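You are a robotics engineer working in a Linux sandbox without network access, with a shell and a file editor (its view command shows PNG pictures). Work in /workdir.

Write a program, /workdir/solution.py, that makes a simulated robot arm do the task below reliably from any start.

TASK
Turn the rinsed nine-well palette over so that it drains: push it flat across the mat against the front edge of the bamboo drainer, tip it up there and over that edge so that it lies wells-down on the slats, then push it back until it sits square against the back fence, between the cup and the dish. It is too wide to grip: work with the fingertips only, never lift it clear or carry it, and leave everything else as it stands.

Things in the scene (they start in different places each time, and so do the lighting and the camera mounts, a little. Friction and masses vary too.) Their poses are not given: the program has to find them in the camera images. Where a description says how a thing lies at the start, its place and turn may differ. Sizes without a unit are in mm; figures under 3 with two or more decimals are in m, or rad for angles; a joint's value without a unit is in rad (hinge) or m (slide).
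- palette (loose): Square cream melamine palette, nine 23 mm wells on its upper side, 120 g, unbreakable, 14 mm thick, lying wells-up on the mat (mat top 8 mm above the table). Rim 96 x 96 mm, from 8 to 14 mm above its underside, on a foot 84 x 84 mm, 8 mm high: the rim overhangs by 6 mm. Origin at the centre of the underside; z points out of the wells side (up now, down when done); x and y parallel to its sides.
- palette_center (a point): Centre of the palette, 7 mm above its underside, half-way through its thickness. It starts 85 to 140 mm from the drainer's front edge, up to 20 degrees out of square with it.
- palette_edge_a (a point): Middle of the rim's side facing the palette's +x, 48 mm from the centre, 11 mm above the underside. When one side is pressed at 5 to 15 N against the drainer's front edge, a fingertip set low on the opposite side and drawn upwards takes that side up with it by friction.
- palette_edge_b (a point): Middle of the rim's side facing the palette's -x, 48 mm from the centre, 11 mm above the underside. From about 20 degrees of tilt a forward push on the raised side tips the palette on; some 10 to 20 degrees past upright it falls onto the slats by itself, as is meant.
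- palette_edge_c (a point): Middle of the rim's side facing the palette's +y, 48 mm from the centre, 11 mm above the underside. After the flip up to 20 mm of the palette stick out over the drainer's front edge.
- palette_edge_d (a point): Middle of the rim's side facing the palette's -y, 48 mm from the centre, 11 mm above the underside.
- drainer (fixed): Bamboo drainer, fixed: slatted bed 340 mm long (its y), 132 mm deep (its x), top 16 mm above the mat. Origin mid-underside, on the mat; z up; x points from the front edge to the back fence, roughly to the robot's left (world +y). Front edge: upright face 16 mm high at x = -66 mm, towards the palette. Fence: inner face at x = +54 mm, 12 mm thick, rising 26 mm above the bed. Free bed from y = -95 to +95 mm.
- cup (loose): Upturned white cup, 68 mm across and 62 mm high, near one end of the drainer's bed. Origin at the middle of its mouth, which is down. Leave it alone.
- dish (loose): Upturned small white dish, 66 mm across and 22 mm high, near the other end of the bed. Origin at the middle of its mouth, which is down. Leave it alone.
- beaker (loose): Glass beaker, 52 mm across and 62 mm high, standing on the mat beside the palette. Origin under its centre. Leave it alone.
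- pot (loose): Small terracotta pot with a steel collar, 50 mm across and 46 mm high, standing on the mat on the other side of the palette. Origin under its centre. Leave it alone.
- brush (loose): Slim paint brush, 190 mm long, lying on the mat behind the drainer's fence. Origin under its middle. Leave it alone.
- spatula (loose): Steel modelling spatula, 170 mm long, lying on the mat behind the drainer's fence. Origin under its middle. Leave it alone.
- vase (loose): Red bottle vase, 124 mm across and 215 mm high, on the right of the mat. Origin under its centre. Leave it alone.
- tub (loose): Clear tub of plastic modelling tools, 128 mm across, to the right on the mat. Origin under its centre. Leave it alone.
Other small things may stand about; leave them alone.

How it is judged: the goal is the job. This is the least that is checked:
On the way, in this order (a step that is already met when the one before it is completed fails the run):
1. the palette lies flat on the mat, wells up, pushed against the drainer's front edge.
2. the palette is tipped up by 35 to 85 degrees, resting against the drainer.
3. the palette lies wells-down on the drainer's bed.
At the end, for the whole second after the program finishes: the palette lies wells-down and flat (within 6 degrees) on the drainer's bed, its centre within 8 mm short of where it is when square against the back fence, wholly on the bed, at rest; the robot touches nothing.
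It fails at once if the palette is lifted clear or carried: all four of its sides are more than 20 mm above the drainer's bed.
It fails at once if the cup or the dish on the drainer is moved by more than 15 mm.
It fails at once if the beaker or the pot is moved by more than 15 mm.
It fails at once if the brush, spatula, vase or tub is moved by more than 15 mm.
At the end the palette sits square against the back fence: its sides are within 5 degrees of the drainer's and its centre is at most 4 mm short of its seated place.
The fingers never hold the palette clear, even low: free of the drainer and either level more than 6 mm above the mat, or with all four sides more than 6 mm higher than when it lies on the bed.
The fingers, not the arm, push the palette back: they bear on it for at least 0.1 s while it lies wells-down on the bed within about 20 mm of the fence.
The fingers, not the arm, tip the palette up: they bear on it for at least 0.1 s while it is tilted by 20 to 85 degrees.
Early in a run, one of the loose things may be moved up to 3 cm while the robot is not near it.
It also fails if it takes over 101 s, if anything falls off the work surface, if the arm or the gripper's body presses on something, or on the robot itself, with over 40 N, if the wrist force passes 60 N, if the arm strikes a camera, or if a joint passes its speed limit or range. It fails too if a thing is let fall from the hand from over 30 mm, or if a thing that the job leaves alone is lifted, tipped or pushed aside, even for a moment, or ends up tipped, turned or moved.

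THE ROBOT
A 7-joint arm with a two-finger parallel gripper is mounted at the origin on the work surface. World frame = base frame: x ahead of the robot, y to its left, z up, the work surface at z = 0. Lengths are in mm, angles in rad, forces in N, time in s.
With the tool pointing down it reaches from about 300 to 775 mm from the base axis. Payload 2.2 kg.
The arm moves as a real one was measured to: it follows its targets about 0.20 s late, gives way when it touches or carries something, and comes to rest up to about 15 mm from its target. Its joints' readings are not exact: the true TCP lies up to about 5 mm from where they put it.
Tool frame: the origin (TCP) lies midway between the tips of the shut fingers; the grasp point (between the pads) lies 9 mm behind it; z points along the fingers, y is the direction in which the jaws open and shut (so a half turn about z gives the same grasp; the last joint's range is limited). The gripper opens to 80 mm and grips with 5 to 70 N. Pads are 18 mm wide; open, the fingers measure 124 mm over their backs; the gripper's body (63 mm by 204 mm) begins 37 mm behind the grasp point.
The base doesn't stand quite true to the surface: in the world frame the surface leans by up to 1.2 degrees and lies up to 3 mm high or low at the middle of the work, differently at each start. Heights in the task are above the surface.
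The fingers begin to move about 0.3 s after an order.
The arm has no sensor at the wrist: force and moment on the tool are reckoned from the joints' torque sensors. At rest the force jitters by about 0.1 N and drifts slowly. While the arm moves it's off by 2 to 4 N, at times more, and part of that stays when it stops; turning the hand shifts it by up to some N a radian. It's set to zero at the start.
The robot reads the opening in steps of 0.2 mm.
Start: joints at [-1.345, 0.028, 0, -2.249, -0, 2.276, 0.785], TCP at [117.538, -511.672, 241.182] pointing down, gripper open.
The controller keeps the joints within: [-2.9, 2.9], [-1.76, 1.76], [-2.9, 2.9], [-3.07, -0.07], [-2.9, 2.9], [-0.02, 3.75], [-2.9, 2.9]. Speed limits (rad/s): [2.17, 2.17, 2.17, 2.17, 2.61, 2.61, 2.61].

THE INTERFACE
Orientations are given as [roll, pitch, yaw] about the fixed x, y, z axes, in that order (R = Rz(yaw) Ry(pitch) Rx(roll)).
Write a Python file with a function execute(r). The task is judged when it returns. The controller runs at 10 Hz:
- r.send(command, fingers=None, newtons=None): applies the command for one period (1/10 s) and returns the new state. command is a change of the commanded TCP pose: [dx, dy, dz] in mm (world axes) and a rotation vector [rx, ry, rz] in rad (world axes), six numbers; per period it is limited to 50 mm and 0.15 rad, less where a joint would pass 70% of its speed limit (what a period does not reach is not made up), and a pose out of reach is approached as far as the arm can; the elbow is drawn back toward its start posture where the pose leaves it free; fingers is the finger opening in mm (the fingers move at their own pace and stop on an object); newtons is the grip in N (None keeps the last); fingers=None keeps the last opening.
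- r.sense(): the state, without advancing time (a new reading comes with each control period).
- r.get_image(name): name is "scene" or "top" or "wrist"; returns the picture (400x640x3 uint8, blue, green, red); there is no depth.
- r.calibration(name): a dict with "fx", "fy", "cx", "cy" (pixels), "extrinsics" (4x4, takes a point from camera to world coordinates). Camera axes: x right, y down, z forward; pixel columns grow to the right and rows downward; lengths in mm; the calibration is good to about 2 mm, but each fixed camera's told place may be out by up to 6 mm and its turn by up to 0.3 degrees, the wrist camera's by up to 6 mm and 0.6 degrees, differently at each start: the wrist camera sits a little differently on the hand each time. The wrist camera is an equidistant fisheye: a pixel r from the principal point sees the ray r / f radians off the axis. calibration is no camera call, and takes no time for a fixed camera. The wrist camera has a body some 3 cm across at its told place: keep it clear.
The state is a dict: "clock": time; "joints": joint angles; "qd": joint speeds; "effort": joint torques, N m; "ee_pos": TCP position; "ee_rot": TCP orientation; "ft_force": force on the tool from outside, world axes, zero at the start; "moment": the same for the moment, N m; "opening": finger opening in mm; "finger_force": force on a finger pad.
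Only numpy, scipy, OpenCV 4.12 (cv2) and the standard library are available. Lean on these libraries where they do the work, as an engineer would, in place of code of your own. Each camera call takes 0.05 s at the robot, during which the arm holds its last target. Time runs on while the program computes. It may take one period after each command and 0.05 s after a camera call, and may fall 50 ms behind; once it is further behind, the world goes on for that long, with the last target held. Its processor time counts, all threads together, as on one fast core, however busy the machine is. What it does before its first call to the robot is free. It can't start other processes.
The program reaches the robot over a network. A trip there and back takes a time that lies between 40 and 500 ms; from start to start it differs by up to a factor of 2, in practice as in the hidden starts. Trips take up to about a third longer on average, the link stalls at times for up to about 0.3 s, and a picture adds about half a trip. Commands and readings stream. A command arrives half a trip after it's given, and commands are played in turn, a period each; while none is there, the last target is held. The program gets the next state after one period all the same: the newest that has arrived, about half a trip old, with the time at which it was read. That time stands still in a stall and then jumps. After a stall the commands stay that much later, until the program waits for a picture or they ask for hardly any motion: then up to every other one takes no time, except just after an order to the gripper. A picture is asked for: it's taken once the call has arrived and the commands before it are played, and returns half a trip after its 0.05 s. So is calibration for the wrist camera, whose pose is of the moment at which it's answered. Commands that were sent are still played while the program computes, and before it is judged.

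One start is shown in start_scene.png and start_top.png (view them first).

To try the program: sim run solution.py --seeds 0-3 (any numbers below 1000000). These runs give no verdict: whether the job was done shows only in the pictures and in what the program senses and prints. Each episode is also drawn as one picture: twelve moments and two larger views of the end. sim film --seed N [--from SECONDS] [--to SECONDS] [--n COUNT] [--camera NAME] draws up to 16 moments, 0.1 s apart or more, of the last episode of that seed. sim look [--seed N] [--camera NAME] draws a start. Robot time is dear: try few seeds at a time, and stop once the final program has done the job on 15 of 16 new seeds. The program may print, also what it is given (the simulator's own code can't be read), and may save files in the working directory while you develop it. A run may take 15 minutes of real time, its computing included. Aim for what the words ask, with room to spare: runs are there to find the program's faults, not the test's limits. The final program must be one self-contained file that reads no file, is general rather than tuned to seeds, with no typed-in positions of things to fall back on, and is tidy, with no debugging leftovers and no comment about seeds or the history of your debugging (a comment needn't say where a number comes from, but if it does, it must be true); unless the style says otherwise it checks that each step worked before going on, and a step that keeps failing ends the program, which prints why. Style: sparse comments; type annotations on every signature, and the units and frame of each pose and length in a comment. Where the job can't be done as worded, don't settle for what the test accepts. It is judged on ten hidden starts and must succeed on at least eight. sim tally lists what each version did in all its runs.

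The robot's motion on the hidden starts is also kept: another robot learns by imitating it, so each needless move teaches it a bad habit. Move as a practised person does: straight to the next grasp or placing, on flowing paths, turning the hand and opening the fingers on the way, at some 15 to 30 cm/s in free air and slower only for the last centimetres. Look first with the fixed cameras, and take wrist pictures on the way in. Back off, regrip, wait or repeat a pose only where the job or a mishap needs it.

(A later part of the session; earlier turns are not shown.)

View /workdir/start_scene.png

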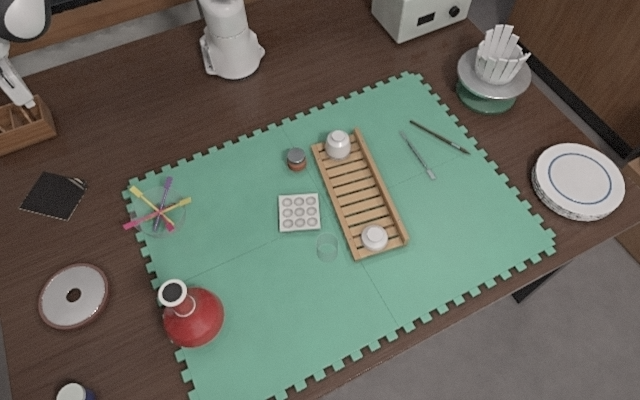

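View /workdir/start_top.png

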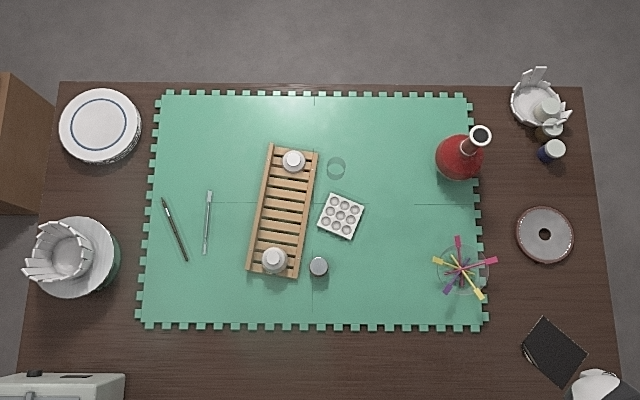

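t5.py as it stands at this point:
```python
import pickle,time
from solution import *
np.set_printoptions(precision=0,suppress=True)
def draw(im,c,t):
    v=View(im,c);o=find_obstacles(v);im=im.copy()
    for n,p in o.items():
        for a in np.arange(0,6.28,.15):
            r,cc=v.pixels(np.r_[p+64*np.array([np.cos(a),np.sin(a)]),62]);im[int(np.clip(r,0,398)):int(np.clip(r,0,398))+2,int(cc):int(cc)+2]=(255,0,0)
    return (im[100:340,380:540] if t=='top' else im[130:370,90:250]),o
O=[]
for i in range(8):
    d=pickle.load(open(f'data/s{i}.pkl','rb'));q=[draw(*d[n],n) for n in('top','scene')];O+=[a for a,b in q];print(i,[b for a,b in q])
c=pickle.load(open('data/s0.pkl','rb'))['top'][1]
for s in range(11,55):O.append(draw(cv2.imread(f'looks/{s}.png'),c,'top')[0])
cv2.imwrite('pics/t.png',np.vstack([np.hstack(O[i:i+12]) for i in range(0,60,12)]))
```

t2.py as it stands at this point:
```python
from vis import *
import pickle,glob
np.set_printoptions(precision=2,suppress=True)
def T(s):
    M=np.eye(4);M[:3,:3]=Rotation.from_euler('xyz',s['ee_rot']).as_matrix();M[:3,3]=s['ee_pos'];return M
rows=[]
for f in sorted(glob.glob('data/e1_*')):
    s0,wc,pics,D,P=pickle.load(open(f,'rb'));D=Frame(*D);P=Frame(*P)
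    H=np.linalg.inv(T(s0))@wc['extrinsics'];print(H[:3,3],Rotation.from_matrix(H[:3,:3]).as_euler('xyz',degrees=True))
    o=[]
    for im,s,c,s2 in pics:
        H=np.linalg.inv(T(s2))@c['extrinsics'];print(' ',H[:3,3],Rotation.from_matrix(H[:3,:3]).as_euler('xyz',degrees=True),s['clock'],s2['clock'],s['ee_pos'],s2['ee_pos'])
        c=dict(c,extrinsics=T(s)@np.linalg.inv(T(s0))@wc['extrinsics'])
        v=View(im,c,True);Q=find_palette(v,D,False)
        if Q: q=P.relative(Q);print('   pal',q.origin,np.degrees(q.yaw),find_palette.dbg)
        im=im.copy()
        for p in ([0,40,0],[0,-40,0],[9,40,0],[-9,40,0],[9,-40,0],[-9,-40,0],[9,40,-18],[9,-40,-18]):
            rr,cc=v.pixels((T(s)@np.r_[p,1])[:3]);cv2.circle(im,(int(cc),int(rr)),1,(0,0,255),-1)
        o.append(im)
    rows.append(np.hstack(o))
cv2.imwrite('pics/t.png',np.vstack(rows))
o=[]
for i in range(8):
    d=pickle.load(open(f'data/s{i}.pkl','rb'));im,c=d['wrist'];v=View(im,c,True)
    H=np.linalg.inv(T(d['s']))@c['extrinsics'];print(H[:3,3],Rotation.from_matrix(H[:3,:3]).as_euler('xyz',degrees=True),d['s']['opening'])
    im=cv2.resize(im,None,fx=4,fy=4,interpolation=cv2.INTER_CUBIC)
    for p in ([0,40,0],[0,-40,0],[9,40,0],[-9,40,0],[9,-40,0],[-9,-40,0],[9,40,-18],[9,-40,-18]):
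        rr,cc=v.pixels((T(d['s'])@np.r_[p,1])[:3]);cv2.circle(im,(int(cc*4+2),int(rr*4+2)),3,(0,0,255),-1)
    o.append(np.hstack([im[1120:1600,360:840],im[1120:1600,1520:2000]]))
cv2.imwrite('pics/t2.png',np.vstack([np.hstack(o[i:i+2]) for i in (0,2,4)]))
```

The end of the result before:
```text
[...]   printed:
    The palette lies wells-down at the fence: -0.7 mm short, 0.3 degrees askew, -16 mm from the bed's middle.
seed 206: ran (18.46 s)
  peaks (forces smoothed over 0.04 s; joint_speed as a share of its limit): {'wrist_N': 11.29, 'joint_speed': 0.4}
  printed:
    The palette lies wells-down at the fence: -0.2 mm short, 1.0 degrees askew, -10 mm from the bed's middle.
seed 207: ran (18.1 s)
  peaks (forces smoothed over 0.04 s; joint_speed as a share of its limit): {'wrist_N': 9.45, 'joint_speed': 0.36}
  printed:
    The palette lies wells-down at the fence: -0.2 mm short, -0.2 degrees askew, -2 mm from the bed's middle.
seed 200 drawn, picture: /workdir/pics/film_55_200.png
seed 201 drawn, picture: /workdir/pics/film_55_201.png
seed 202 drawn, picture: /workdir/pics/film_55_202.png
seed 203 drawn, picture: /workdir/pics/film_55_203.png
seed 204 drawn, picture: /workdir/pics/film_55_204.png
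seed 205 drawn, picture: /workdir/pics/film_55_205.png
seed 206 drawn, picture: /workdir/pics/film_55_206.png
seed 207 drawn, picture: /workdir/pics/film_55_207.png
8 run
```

```bash
cd /workdir; sim run solution.py --seeds 208-215 | grep -v drawn; python3 - <<'E'
import cv2,glob,numpy as np
E=[];Df=[]
for s in range(200,216):
    im=cv2.imread(glob.glob(f'/workdir/pics/film_*_{s}.png')[0])
    e=cv2.resize(im[675:1125,:600],(480,360));cv2.putText(e,str(s),(5,350),0,1,(0,0,255),2);E.append(e)
    a,b=im[:225,:300],im[450:675,900:1200]
    ga,gb=[cv2.cvtColor(x,6) for x in(a,b)]
    d=cv2.resize(np.dstack([ga,ga,gb])[30:200,30:270],None,fx=2,fy=2,interpolation=cv2.INTER_CUBIC);cv2.putText(d,str(s),(5,330),0,1,(0,255,255),2);Df.append(d)
for n,O in(('ends',E),('diffs',Df)):cv2.imwrite(f'/workdir/pics/{n}.png',np.vstack([np.hstack(O[i:i+4]) for i in range(0,16,4)]))
E
```

View /workdir/pics/ends.png

View /workdir/pics/diffs.png

```text
seed 208: ran (22.59 s)
  peaks (forces smoothed over 0.04 s; joint_speed as a share of its limit): {'wrist_N': 12.34, 'joint_speed': 0.33}
  printed:
    The palette lies wells-down at the fence: -0.1 mm short, 0.2 degrees askew, 36 mm from the bed's middle.
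seed 209: ran (19.08 s)
  peaks (forces smoothed over 0.04 s; joint_speed as a share of its limit): {'wrist_N': 13.3, 'joint_speed': 0.32}
  printed:
    The palette lies wells-down at the fence: 0.7 mm short, 1.6 degrees askew, 23 mm from the bed's middle.
seed 210: ran (18.64 s)
  peaks (forces smoothed over 0.04 s; joint_speed as a share of its limit): {'wrist_N': 12.96, 'joint_speed': 0.45}
  printed:
    The palette lies wells-down at the fence: 0.1 mm short, 1.0 degrees askew, 7 mm from the bed's middle.
seed 211: ran (22.89 s)
  peaks (forces smoothed over 0.04 s; joint_speed as a share of its limit): {'wrist_N': 12.28, 'joint_speed': 0.43}
  printed:
    The palette lies wells-down at the fence: -0.1 mm short, 0.4 degrees askew, 34 mm from the bed's middle.
seed 212: ran (18.7 s)
  peaks (forces smoothed over 0.04 s; joint_speed as a share of its limit): {'wrist_N': 9.89, 'joint_speed': 0.35}
  printed:
    The palette lies wells-down at the fence: -1.0 mm short, 0.3 degrees askew, -12 mm from the bed's middle.
seed 213: ran (19.27 s)
  peaks (forces smoothed over 0.04 s; joint_speed as a share of its limit): {'wrist_N': 11.14, 'joint_speed': 0.41}
  printed:
    The palette lies wells-down at the fence: -0.7 mm short, 0.3 degrees askew, 6 mm from the bed's middle.
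seed 214: ran (18.97 s, 0.05 s of it while the program computed)
  peaks (forces smoothed over 0.04 s; joint_speed as a share of its limit): {'wrist_N': 11.35, 'joint_speed': 0.35}
  printed:
    The palette lies wells-down at the fence: -0.6 mm short, 0.4 degrees askew, 1 mm from the bed's middle.
seed 215: ran (19.24 s)
  peaks (forces smoothed over 0.04 s; joint_speed as a share of its limit): {'wrist_N': 7.86, 'joint_speed': 0.35}
  printed:
    The palette lies wells-down at the fence: -0.5 mm short, -0.3 degrees askew, -4 mm from the bed's middle.
8 run
```

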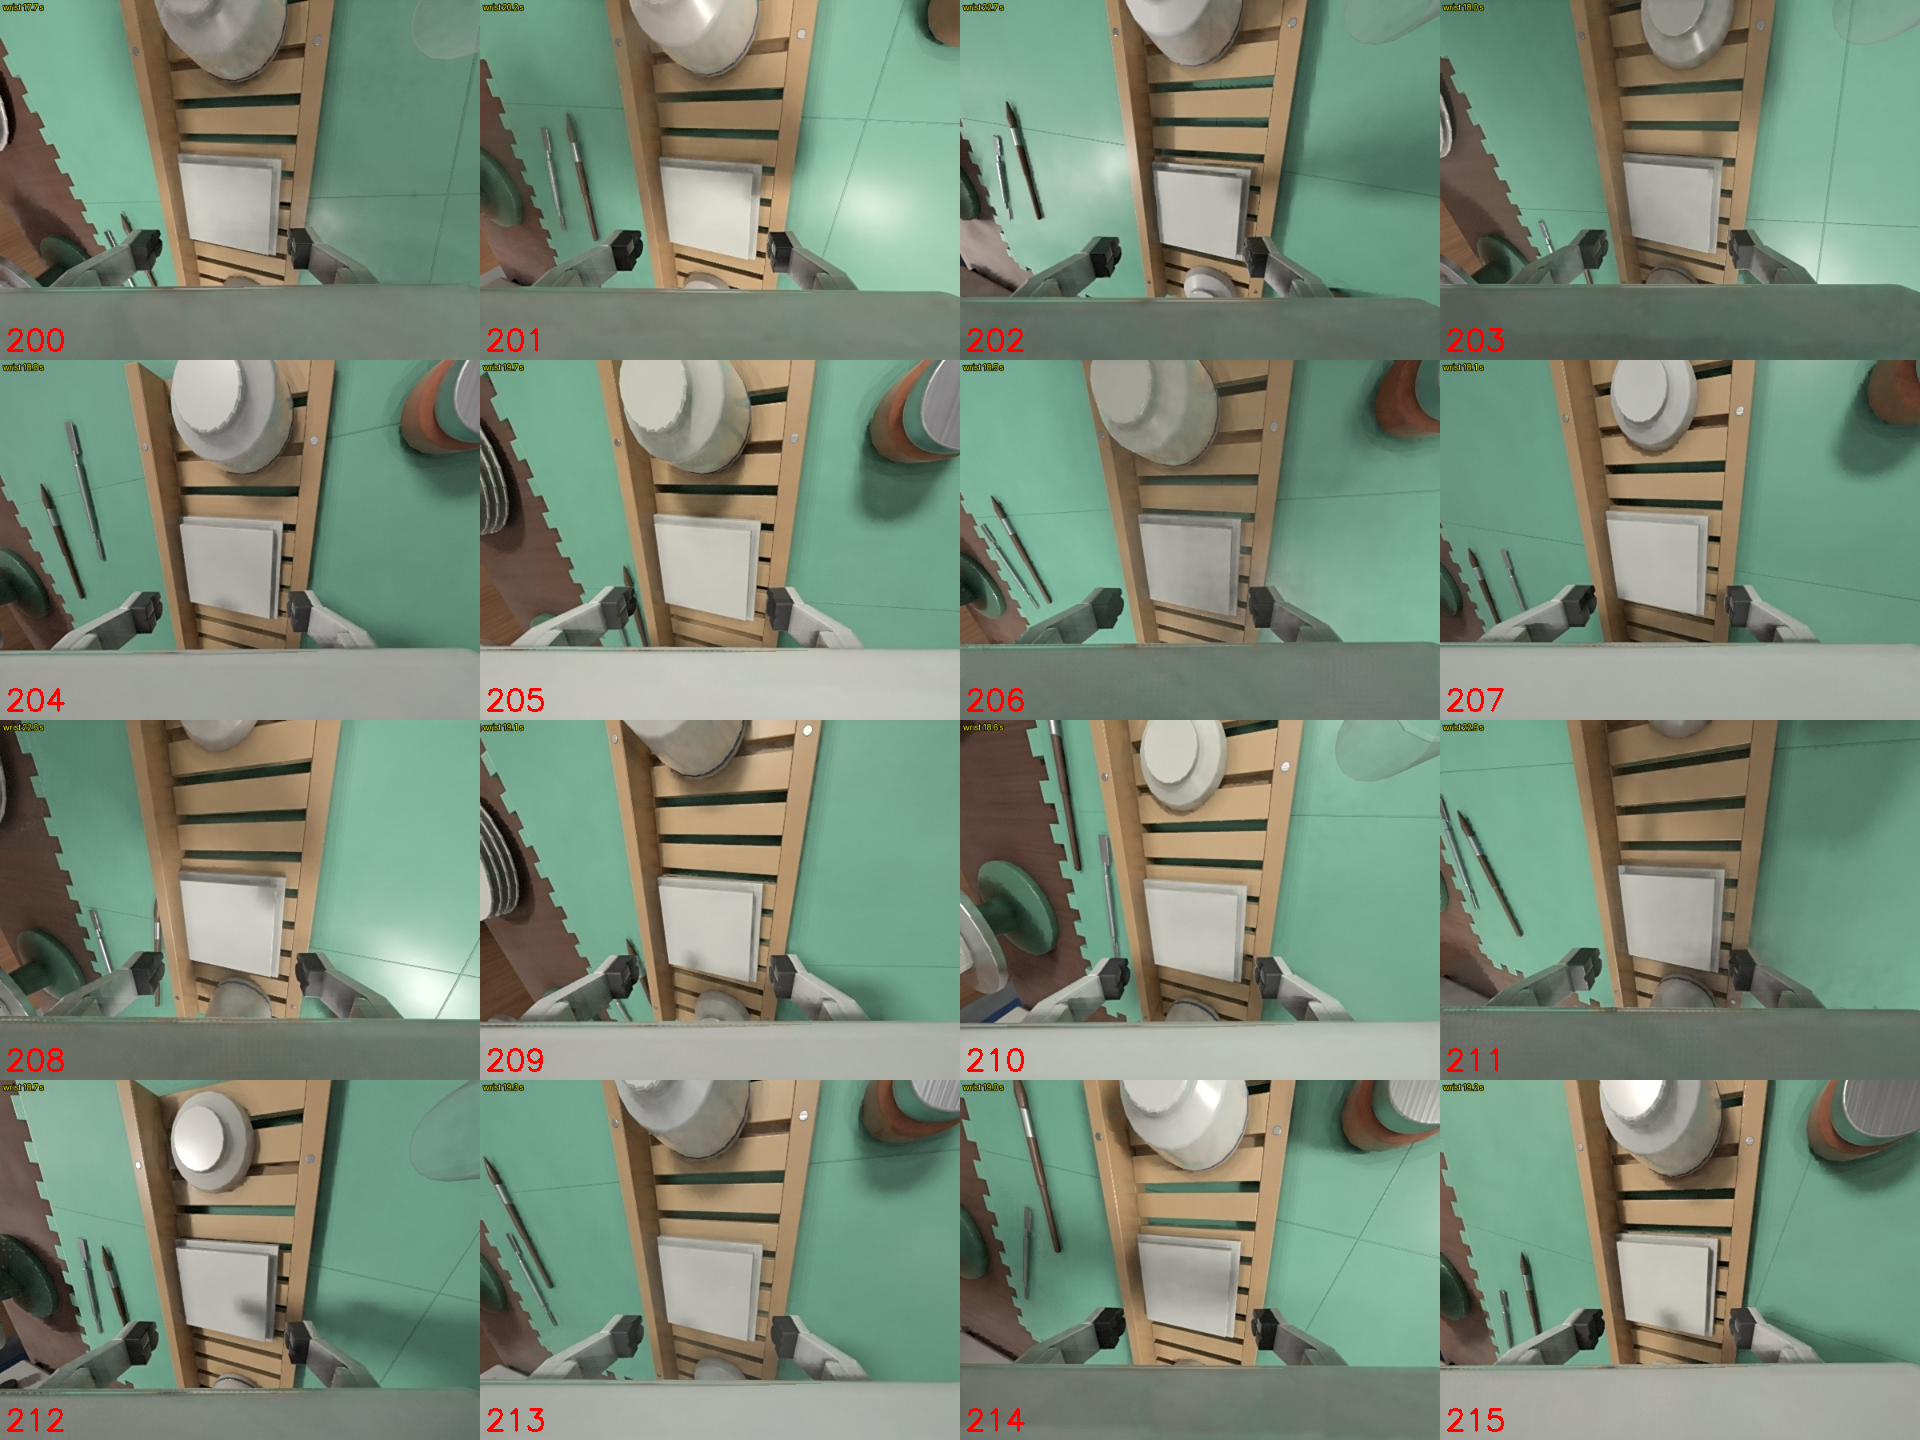

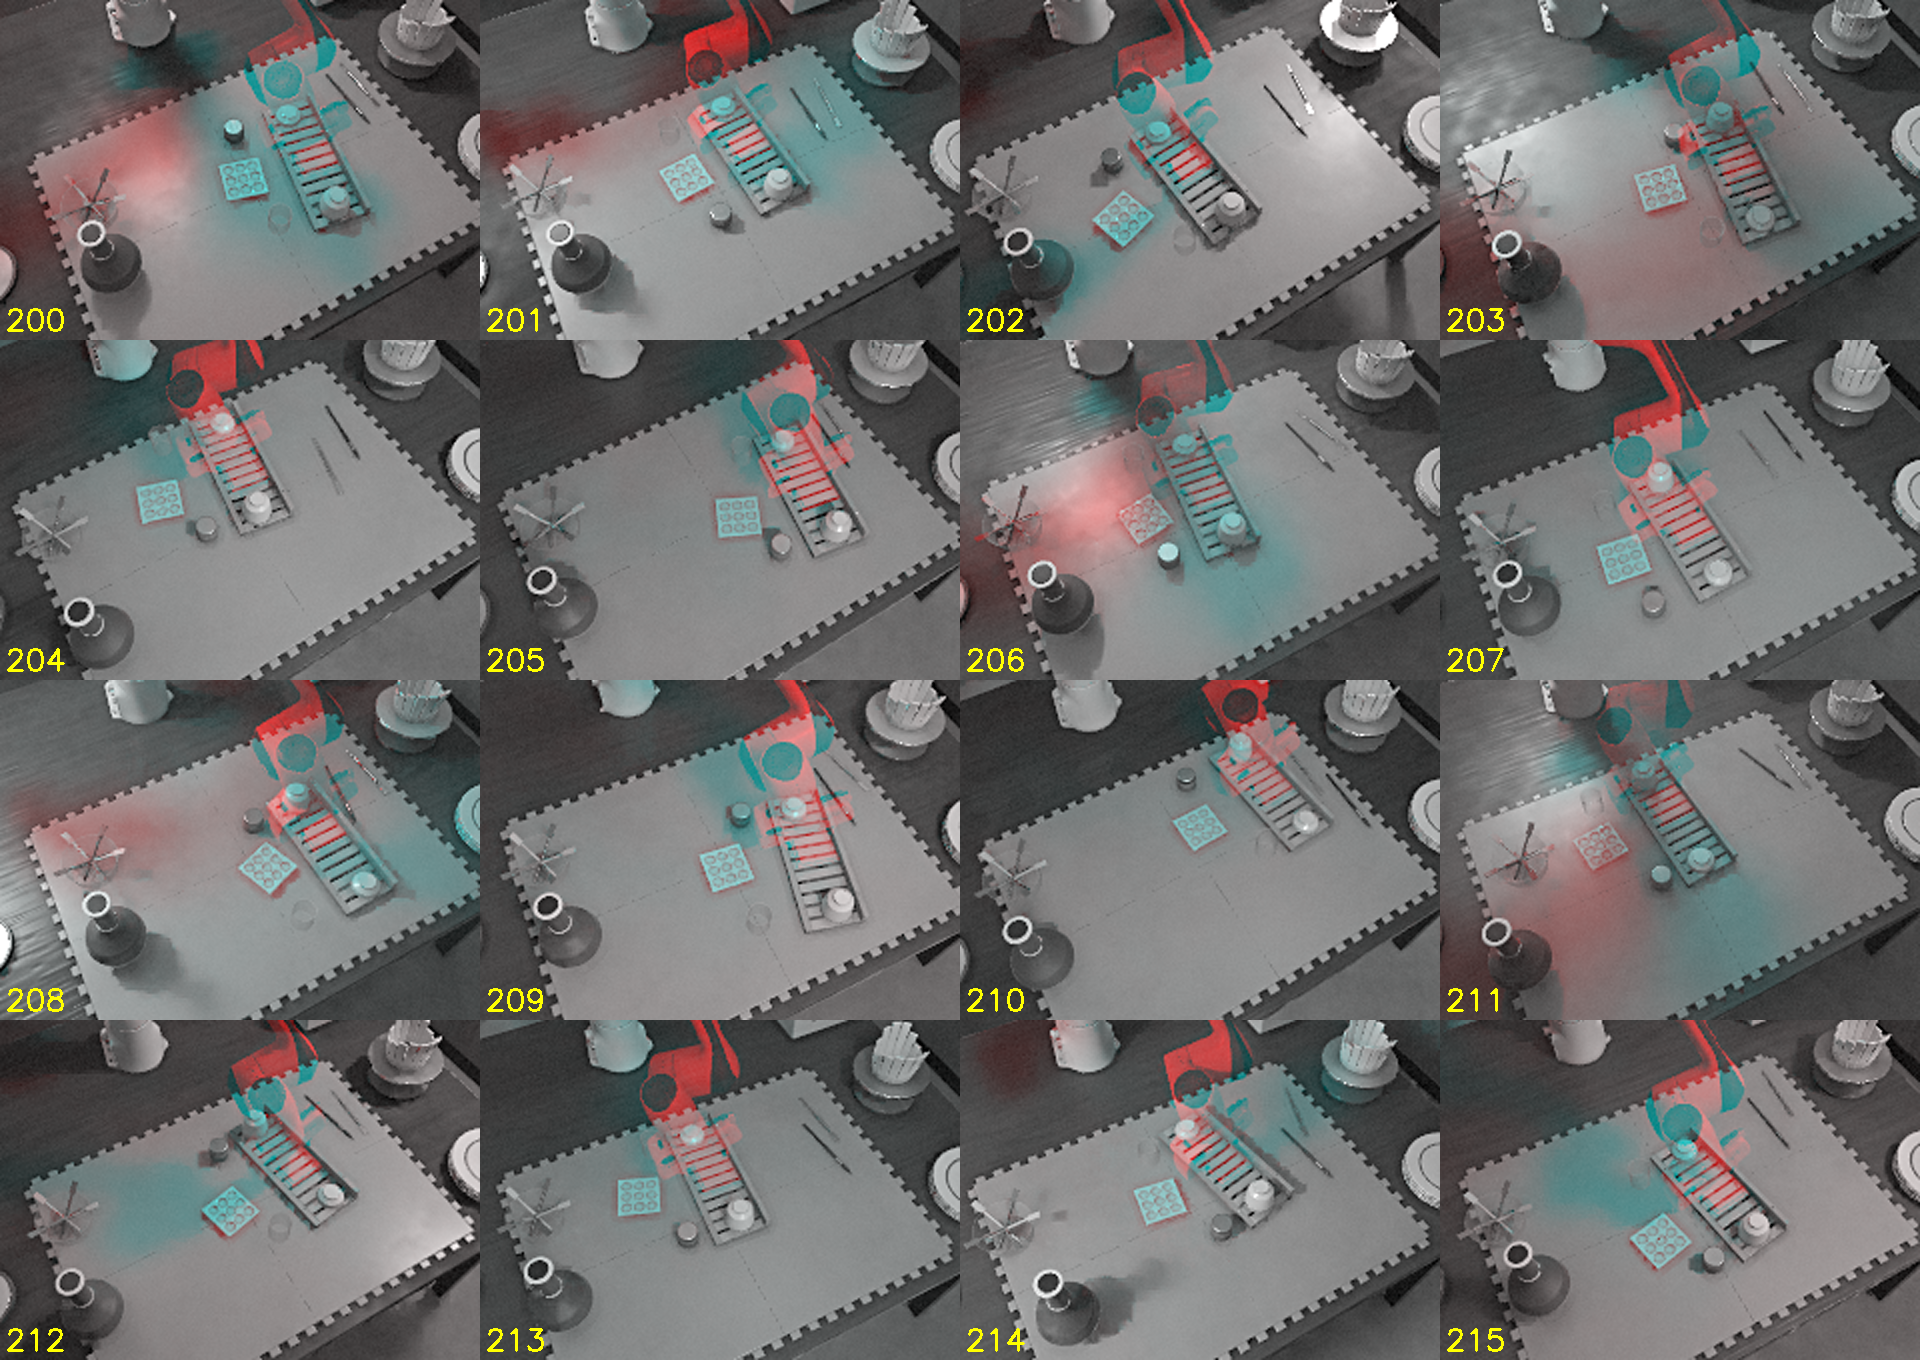

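```bash
cd /workdir; for s in 202 208 211; do sim film --seed $s --from 6 --to 21 --n 16 --camera wrist; done | awk '{print $2}' > f.txt; python3 -c "
import cv2,numpy as np
cv2.imwrite('pics/t.png',np.hstack([cv2.resize(cv2.imread(l.strip()),None,fx=.75,fy=.75,interpolation=3) for l in open('f.txt')][:2]))
cv2.imwrite('pics/t2.png',cv2.imread(open('f.txt').read().split()[2]))"; sim tally | tail -8; grep -niE "seed|debug|open\(" solution.py; awk 'length>120' solution.py
```

View /workdir/pics/t.png

View /workdir/pics/t2.png

```text
version 8, dbg.py: 2 runs, on seeds 11-12; peak wrist force 14 N, highest fall 9 mm, largest shift of a thing to be left alone 7 mm
version 9, dbg.py: 4 runs, on seeds 11,24,31,34; peak wrist force 0 N, highest fall 0 mm, largest shift of a thing to be left alone 0 mm
version 10, dbg.py: 4 runs, on seeds 11,24,31,34; peak wrist force 2 N, highest fall 0 mm, largest shift of a thing to be left alone 0 mm
version 11, dbg.py: 4 runs, on seeds 11,24,31,34; peak wrist force 12 N, highest fall 5 mm, largest shift of a thing to be left alone 0 mm
version 12, dbg.py: 3 runs, on seeds 5,24,55; peak wrist force 0 N, highest fall 0 mm, largest shift of a thing to be left alone 0 mm
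version 13, dbg.py: 3 runs, on seeds 5,24,55; peak wrist force 12 N, highest fall 3 mm, largest shift of a thing to be left alone 0 mm
version 14, dbg.py: 4 runs, on seeds 100-103; peak wrist force 15 N, highest fall 3 mm, largest shift of a thing to be left alone 0 mm
version 15, solution.py as it stands: 16 runs, on seeds 200-215; peak wrist force 13 N, highest fall 4 mm, largest shift of a thing to be left alone 0 mm
```

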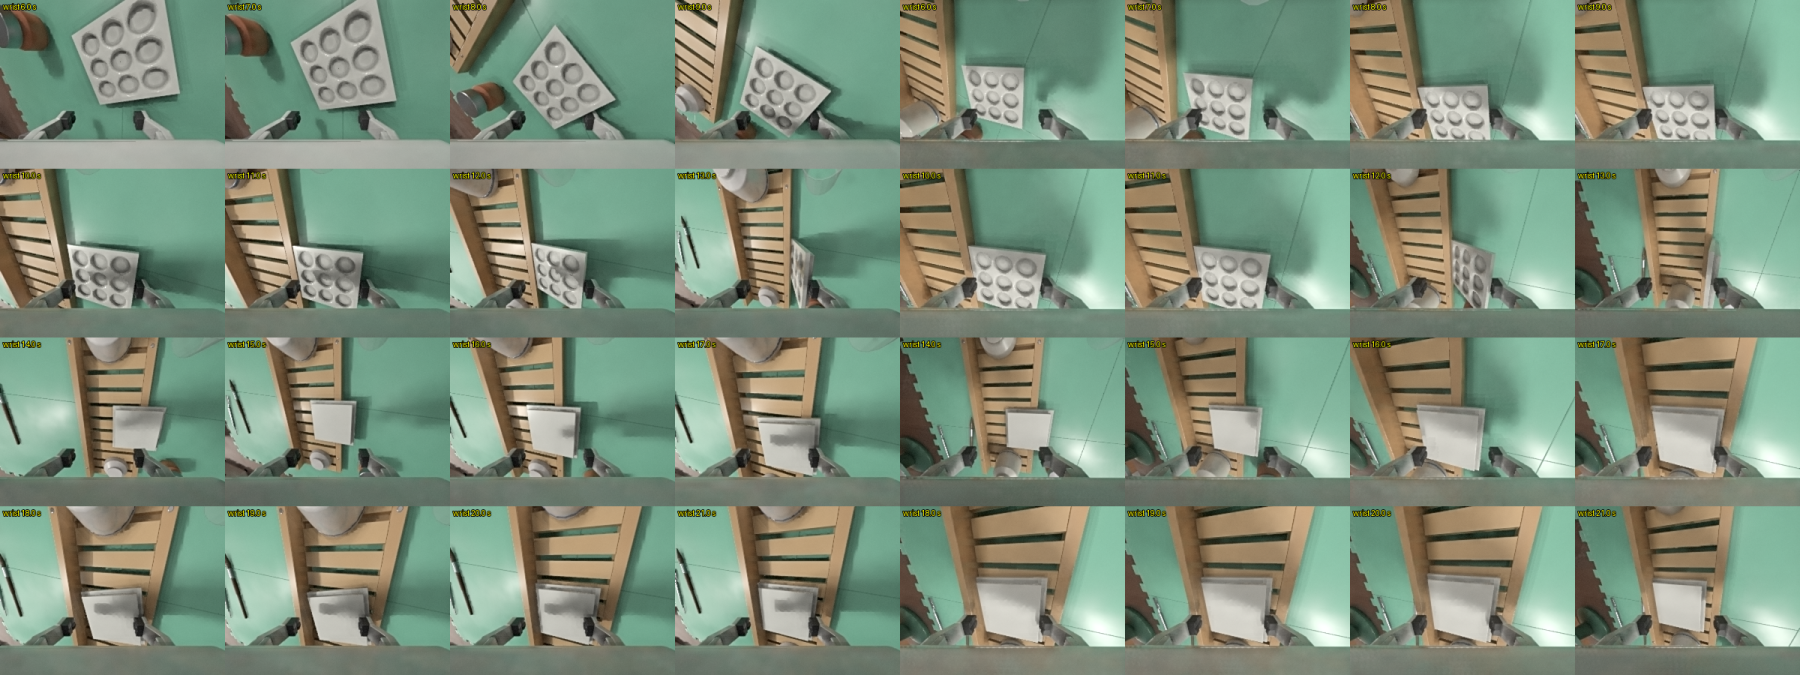

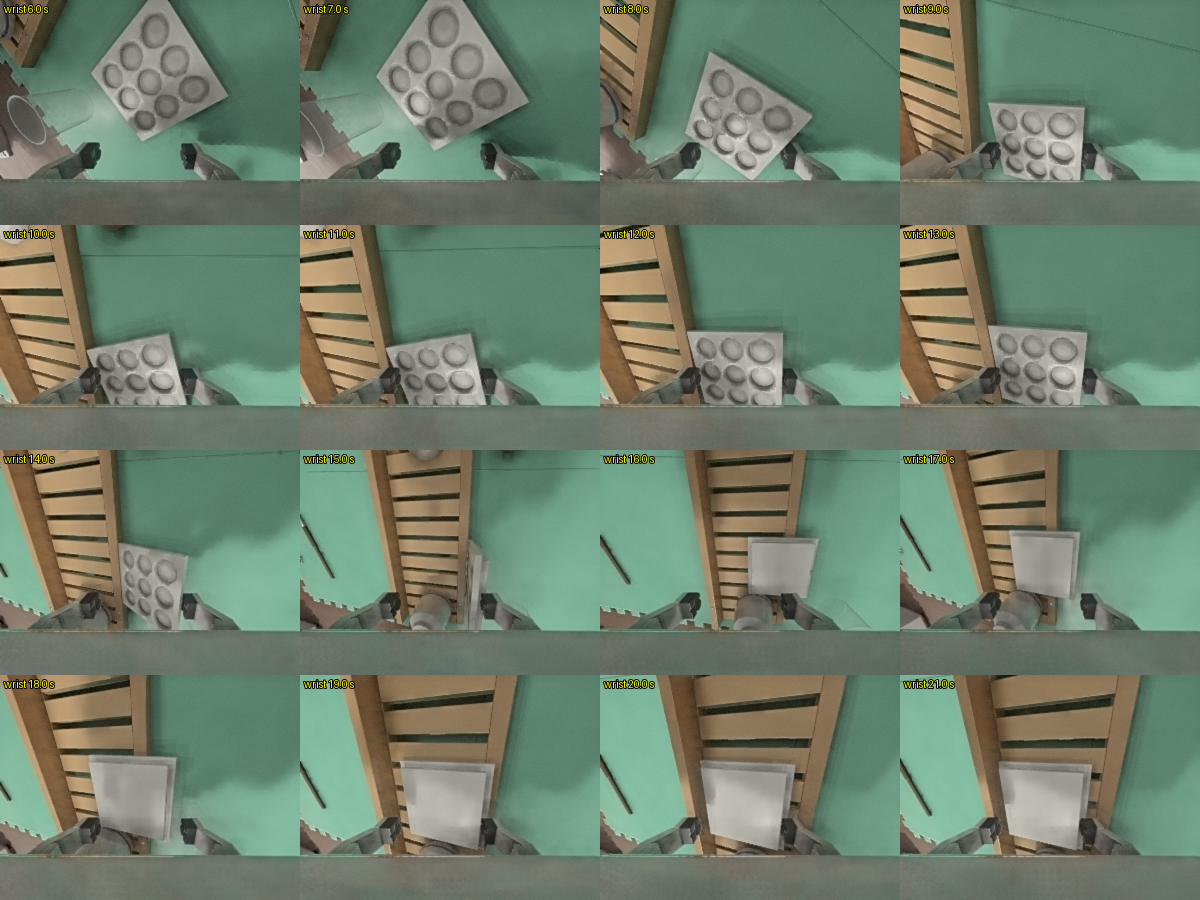

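```bash
cd /workdir; sim tally
```

```text
versions 1-3: 11 runs
version 4, dbg.py: 1 runs, on seeds 2; peak wrist force 18 N, highest fall 4 mm, largest shift of a thing to be left alone 0 mm
version 5, dbg.py: 4 runs, on seeds 0-1,3,6; peak wrist force 16 N, highest fall 3 mm, largest shift of a thing to be left alone 0 mm
version 6, dbg.py: 4 runs, on seeds 3-5,7; peak wrist force 14 N, highest fall 3 mm, largest shift of a thing to be left alone 0 mm
version 7, dbg.py: 3 runs, on seeds 8-10; peak wrist force 16 N, highest fall 4 mm, largest shift of a thing to be left alone 0 mm
version 8, dbg.py: 2 runs, on seeds 11-12; peak wrist force 14 N, highest fall 9 mm, largest shift of a thing to be left alone 7 mm
version 9, dbg.py: 4 runs, on seeds 11,24,31,34; peak wrist force 0 N, highest fall 0 mm, largest shift of a thing to be left alone 0 mm
version 10, dbg.py: 4 runs, on seeds 11,24,31,34; peak wrist force 2 N, highest fall 0 mm, largest shift of a thing to be left alone 0 mm
version 11, dbg.py: 4 runs, on seeds 11,24,31,34; peak wrist force 12 N, highest fall 5 mm, largest shift of a thing to be left alone 0 mm
version 12, dbg.py: 3 runs, on seeds 5,24,55; peak wrist force 0 N, highest fall 0 mm, largest shift of a thing to be left alone 0 mm
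version 13, dbg.py: 3 runs, on seeds 5,24,55; peak wrist force 12 N, highest fall 3 mm, largest shift of a thing to be left alone 0 mm
version 14, dbg.py: 4 runs, on seeds 100-103; peak wrist force 15 N, highest fall 3 mm, largest shift of a thing to be left alone 0 mm
version 15, solution.py as it stands: 16 runs, on seeds 200-215; peak wrist force 13 N, highest fall 4 mm, largest shift of a thing to be left alone 0 mm
```

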